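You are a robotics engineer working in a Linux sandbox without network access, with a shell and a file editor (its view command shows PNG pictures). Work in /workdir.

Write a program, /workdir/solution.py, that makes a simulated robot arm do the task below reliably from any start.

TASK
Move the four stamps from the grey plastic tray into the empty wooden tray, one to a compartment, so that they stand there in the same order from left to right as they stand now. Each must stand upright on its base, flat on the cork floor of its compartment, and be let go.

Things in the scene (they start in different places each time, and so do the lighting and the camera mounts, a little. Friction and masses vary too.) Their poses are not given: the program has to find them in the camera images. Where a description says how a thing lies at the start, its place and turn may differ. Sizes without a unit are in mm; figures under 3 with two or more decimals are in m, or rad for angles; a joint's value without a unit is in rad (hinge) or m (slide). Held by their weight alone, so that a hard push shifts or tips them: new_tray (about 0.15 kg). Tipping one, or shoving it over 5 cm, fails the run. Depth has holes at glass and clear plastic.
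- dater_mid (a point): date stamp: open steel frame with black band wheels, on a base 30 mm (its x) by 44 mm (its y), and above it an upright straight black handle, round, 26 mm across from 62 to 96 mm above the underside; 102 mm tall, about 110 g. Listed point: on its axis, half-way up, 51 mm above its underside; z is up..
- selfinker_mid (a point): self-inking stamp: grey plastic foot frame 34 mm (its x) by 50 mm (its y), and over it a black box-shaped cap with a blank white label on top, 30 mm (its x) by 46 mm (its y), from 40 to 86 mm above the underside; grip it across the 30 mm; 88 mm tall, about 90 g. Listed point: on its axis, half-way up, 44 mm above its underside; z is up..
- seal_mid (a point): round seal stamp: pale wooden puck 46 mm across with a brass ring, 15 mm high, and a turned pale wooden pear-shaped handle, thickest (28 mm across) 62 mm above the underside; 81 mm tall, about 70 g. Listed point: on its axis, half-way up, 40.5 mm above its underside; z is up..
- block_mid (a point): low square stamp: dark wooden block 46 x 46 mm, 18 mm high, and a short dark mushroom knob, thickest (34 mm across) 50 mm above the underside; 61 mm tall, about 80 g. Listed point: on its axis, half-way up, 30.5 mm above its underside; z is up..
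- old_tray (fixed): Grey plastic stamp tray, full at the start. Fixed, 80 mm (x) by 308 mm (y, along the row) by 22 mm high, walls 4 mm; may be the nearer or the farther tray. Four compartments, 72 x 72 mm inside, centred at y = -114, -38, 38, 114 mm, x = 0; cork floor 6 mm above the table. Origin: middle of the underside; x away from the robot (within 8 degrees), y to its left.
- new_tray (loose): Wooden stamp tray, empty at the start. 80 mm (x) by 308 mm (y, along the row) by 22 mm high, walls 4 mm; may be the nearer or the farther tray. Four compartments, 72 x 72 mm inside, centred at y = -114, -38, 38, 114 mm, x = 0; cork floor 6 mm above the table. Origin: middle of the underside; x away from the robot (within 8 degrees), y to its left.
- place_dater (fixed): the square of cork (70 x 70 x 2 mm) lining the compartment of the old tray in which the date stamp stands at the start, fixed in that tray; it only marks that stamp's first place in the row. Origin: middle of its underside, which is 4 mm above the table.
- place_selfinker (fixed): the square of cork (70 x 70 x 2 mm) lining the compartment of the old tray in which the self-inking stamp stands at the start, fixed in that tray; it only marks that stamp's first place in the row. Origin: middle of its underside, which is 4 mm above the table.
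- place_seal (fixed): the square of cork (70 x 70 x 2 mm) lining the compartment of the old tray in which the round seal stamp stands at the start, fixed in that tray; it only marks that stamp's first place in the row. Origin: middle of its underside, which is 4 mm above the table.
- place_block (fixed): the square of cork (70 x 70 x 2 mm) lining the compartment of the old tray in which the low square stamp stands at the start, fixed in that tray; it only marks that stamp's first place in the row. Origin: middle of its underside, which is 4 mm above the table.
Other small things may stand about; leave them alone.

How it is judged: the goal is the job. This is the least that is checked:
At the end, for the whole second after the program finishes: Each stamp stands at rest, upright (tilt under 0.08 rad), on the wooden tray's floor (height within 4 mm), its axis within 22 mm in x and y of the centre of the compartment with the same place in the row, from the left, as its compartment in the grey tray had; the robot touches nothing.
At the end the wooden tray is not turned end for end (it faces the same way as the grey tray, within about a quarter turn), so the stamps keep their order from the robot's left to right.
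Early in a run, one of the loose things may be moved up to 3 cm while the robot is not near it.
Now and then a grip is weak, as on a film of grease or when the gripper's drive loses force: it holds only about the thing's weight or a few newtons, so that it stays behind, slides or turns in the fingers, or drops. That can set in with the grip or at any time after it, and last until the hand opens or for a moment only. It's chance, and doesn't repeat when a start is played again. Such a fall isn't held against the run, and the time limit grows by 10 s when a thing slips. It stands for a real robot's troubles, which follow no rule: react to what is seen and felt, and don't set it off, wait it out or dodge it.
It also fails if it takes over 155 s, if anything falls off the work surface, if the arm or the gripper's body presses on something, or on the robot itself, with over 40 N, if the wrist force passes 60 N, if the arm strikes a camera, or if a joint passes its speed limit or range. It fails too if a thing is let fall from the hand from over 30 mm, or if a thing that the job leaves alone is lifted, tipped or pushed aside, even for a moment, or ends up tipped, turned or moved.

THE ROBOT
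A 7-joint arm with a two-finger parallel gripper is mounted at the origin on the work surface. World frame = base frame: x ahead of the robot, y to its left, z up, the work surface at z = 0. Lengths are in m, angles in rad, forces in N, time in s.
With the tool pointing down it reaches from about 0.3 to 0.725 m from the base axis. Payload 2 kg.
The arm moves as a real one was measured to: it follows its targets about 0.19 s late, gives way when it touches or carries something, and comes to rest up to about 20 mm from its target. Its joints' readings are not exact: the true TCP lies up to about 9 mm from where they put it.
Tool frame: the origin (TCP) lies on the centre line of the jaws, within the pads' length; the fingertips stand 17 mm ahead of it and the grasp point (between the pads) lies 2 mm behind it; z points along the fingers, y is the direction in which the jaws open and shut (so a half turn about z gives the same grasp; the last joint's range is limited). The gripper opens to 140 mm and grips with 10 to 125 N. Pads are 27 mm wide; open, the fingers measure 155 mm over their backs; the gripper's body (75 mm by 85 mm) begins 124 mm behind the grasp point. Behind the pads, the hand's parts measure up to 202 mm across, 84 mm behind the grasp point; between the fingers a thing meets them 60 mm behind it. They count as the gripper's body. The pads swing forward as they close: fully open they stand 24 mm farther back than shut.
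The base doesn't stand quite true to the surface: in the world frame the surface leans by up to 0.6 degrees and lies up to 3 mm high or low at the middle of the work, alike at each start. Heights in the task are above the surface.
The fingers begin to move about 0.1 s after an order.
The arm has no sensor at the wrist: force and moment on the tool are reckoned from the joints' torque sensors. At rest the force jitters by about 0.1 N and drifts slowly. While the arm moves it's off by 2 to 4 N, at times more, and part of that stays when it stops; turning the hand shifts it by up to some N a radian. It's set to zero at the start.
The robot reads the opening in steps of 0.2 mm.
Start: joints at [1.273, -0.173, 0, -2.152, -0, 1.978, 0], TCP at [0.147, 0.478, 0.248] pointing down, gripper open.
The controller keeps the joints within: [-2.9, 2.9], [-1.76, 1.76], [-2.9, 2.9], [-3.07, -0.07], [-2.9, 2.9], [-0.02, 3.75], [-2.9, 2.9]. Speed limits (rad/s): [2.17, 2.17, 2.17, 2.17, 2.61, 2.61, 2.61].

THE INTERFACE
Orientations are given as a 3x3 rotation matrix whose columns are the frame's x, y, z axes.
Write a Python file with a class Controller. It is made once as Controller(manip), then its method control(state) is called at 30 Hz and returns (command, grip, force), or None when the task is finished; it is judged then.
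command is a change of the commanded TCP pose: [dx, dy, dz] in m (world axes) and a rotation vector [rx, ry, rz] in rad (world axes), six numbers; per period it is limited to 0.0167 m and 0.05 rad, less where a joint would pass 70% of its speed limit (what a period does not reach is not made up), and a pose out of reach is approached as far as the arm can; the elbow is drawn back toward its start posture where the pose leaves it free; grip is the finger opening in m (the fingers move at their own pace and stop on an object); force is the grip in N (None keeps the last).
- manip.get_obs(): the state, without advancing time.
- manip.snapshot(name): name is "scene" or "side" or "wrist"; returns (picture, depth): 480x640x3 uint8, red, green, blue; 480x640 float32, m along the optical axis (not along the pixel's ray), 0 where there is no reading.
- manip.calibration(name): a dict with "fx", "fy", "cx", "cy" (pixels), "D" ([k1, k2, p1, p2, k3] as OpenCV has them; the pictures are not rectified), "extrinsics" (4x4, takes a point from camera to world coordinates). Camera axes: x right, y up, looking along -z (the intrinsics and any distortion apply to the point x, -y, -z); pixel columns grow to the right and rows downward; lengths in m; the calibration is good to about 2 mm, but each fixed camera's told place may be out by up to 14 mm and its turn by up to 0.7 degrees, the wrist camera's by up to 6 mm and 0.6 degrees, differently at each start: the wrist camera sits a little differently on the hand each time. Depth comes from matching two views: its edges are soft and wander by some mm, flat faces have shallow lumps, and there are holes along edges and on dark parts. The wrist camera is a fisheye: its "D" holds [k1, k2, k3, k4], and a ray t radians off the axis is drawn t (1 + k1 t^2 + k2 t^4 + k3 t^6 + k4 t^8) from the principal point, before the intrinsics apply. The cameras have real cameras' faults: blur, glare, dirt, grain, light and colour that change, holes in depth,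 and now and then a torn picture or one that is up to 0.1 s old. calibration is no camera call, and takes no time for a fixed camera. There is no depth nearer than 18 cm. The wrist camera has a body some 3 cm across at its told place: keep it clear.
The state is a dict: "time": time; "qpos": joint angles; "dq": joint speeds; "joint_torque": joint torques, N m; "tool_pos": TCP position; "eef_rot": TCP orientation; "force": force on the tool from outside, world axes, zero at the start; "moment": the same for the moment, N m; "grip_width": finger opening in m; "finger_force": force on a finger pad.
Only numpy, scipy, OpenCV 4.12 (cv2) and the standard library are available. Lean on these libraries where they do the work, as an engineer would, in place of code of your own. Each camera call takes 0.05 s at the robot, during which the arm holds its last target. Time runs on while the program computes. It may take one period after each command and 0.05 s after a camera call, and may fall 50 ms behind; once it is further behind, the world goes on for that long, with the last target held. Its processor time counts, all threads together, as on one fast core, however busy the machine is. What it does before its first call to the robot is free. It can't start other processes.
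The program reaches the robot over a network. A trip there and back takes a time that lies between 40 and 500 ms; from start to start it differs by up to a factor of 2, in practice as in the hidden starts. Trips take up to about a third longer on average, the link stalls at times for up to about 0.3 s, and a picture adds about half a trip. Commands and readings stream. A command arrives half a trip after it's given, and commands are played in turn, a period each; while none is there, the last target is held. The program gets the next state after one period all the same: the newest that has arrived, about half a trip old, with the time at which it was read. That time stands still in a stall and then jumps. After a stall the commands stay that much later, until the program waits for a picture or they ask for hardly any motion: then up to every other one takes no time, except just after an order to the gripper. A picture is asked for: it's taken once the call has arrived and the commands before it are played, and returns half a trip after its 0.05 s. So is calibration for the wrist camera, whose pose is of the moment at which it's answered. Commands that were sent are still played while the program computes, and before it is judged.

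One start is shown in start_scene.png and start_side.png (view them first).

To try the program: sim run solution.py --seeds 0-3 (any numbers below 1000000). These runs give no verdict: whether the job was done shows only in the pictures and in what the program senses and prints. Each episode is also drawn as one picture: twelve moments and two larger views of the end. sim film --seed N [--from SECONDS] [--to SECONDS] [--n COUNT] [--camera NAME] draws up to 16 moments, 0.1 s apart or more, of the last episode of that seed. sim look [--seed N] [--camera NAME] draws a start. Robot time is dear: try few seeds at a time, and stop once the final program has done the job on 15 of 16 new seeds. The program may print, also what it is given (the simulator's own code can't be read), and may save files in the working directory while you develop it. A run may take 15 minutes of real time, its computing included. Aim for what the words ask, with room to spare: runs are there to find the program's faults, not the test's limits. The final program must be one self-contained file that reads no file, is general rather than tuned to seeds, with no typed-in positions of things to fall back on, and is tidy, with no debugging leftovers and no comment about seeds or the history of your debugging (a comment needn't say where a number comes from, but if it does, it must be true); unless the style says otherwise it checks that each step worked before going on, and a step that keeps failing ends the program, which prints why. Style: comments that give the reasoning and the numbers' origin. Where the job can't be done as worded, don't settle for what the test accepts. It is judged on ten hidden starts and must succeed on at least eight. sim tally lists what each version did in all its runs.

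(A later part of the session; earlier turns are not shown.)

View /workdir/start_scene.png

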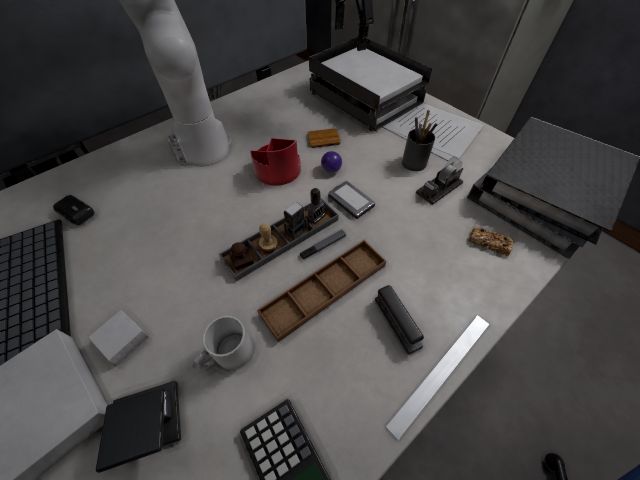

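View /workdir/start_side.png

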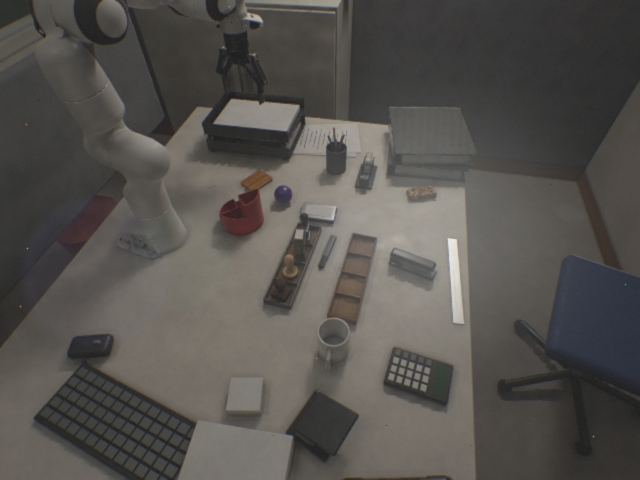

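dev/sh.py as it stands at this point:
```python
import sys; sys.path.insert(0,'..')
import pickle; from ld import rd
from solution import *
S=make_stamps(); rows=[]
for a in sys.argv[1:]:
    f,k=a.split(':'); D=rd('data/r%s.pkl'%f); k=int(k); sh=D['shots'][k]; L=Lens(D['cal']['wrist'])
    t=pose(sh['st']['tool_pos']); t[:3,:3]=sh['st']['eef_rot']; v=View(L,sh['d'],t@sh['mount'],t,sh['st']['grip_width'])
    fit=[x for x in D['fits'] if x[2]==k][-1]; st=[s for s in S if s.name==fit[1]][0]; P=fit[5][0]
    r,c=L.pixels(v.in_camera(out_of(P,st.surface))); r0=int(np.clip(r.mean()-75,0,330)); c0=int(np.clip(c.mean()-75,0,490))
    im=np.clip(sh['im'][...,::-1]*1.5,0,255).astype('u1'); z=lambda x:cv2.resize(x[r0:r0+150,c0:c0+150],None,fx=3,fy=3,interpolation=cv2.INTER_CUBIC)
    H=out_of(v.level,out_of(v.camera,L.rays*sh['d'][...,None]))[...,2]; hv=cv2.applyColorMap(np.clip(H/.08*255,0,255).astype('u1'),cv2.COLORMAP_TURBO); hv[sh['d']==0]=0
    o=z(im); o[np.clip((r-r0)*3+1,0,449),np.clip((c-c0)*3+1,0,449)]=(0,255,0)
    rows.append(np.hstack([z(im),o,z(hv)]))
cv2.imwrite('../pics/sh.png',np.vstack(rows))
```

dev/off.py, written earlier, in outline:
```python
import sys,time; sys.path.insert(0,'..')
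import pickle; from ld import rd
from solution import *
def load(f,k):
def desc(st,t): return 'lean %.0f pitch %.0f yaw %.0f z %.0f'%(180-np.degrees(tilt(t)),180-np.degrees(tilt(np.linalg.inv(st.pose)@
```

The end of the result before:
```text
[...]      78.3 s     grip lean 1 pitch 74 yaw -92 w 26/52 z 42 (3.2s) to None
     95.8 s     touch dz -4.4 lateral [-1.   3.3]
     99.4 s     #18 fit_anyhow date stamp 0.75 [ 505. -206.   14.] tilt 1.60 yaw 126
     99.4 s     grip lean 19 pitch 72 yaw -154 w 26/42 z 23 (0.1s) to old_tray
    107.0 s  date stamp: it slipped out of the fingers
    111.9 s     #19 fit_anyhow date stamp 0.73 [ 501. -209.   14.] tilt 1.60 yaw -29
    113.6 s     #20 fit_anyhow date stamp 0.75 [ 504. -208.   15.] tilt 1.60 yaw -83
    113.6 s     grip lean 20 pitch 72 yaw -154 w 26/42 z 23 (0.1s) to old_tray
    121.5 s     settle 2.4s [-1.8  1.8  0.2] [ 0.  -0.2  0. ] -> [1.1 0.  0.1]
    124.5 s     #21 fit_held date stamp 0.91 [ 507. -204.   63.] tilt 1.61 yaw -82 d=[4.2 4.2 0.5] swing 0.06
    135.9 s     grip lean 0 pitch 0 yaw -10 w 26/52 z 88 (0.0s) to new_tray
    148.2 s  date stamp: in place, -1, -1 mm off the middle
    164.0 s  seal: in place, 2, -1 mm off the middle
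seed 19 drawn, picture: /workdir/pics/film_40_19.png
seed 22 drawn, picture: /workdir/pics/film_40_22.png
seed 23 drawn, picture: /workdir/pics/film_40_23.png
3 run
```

```bash
cd /workdir/dev; export OMP_NUM_THREADS=1 OPENBLAS_NUM_THREADS=1; python3 sh.py 22093323:5 22093323:10 22093323:11; python3 - <<'E'
from off import *
for k in (5,10,11):
    D,v,st=load('22093323',k); P=C.loose_points(v.points,st); c=next(clusters(P[np.linalg.norm(P[:,:2]-(.6,.17),axis=1)<.2],.7*st.height)); T,s=st.fit_anyhow(v,c); b=out_of(T,st.surface[:300]); print(len(c),s,v.seen_through(b),T[:3,3],T[:3,2],T[:3,0])
    T0=[x for x in D['fits'] if x[2]==10][-1][5][0]; T,s=st.fit(v,c,[T0],st.FREE); print('  ',s,v.seen_through(out_of(T,st.surface[:300])),T[:3,3],T[:3,2],T[:3,0])
q=into(T,c)*1e3
for z in range(-2,92,6): print(z,[ ('%3.0f'%np.median(abs(q[m,1])) if m.sum()>1 else '  .') for m in [(abs(q[:,2]-z-3)<3)&(abs(q[:,0]-y)<2) for y in range(-20,21,4)]])
E
```

View /workdir/pics/sh.png

```text
1269 0.47339706557794 0.29 [0.61 0.17 0.03] [ 0.02 -1.   -0.04] [ 0.   -0.04  1.  ]
   0.694659453902226 0.0 [0.6  0.17 0.03] [ 0.05 -1.   -0.05] [1.   0.05 0.01]
1164 0.728850345363347 0.0 [0.61 0.17 0.03] [-0.03 -1.   -0.04] [ 1.   -0.03 -0.03]
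   0.7288491845309872 0.0 [0.61 0.17 0.03] [-0.03 -1.   -0.04] [ 1.   -0.03 -0.03]
1376 0.4769772264808507 0.28 [0.61 0.16 0.03] [ 0.03 -1.   -0.03] [-0.01  0.03 -1.  ]
   0.6585083139028222 0.0 [0.61 0.17 0.03] [-0.07 -1.   -0.04] [ 1.   -0.07 -0.  ]
-2 ['  .', '  .', ' 19', ' 22', '  .', ' 21', ' 24', ' 24', ' 24', '  .', '  .']
4 [' 22', ' 24', ' 18', ' 16', ' 17', ' 17', ' 17', ' 24', ' 26', '  .', '  .']
10 [' 24', ' 24', ' 18', ' 19', ' 18', ' 18', ' 18', ' 24', ' 25', '  .', '  .']
16 [' 24', ' 25', ' 18', ' 18', ' 18', ' 19', ' 19', ' 25', ' 26', '  .', '  .']
22 [' 25', ' 25', ' 19', ' 19', ' 19', ' 19', ' 19', ' 22', ' 26', '  .', '  .']
28 [' 24', ' 24', ' 20', ' 20', ' 20', ' 20', ' 20', ' 20', ' 25', '  .', '  .']
34 [' 24', ' 25', ' 20', ' 18', ' 17', ' 17', ' 17', ' 14', ' 25', ' 18', '  .']
40 [' 12', ' 22', ' 22', ' 20', ' 22', ' 13', '  .', '  .', '  .', '  .', '  .']
46 ['  .', ' 22', ' 22', ' 23', ' 24', ' 23', ' 23', ' 23', ' 20', '  .', '  .']
52 [' 11', ' 21', ' 23', ' 23', ' 24', ' 25', ' 24', ' 23', ' 21', '  .', '  .']
58 ['  .', ' 15', ' 22', ' 23', ' 23', ' 23', ' 23', ' 23', ' 21', '  .', '  .']
64 [' 13', ' 14', ' 22', ' 23', ' 23', ' 23', ' 23', ' 23', ' 22', ' 21', '  .']
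70 [' 11', ' 18', ' 22', ' 23', ' 23', ' 23', ' 23', ' 23', ' 22', ' 20', '  .']
76 [' 15', '  .', ' 21', ' 23', ' 23', ' 23', ' 22', ' 23', ' 23', ' 21', '  .']
82 ['  .', '  .', ' 21', ' 22', ' 22', ' 22', ' 23', ' 21', ' 21', '  .', '  .']
88 ['  .', '  .', '  4', ' 15', ' 16', ' 18', ' 16', '  .', '  .', '  .', '  .']
```

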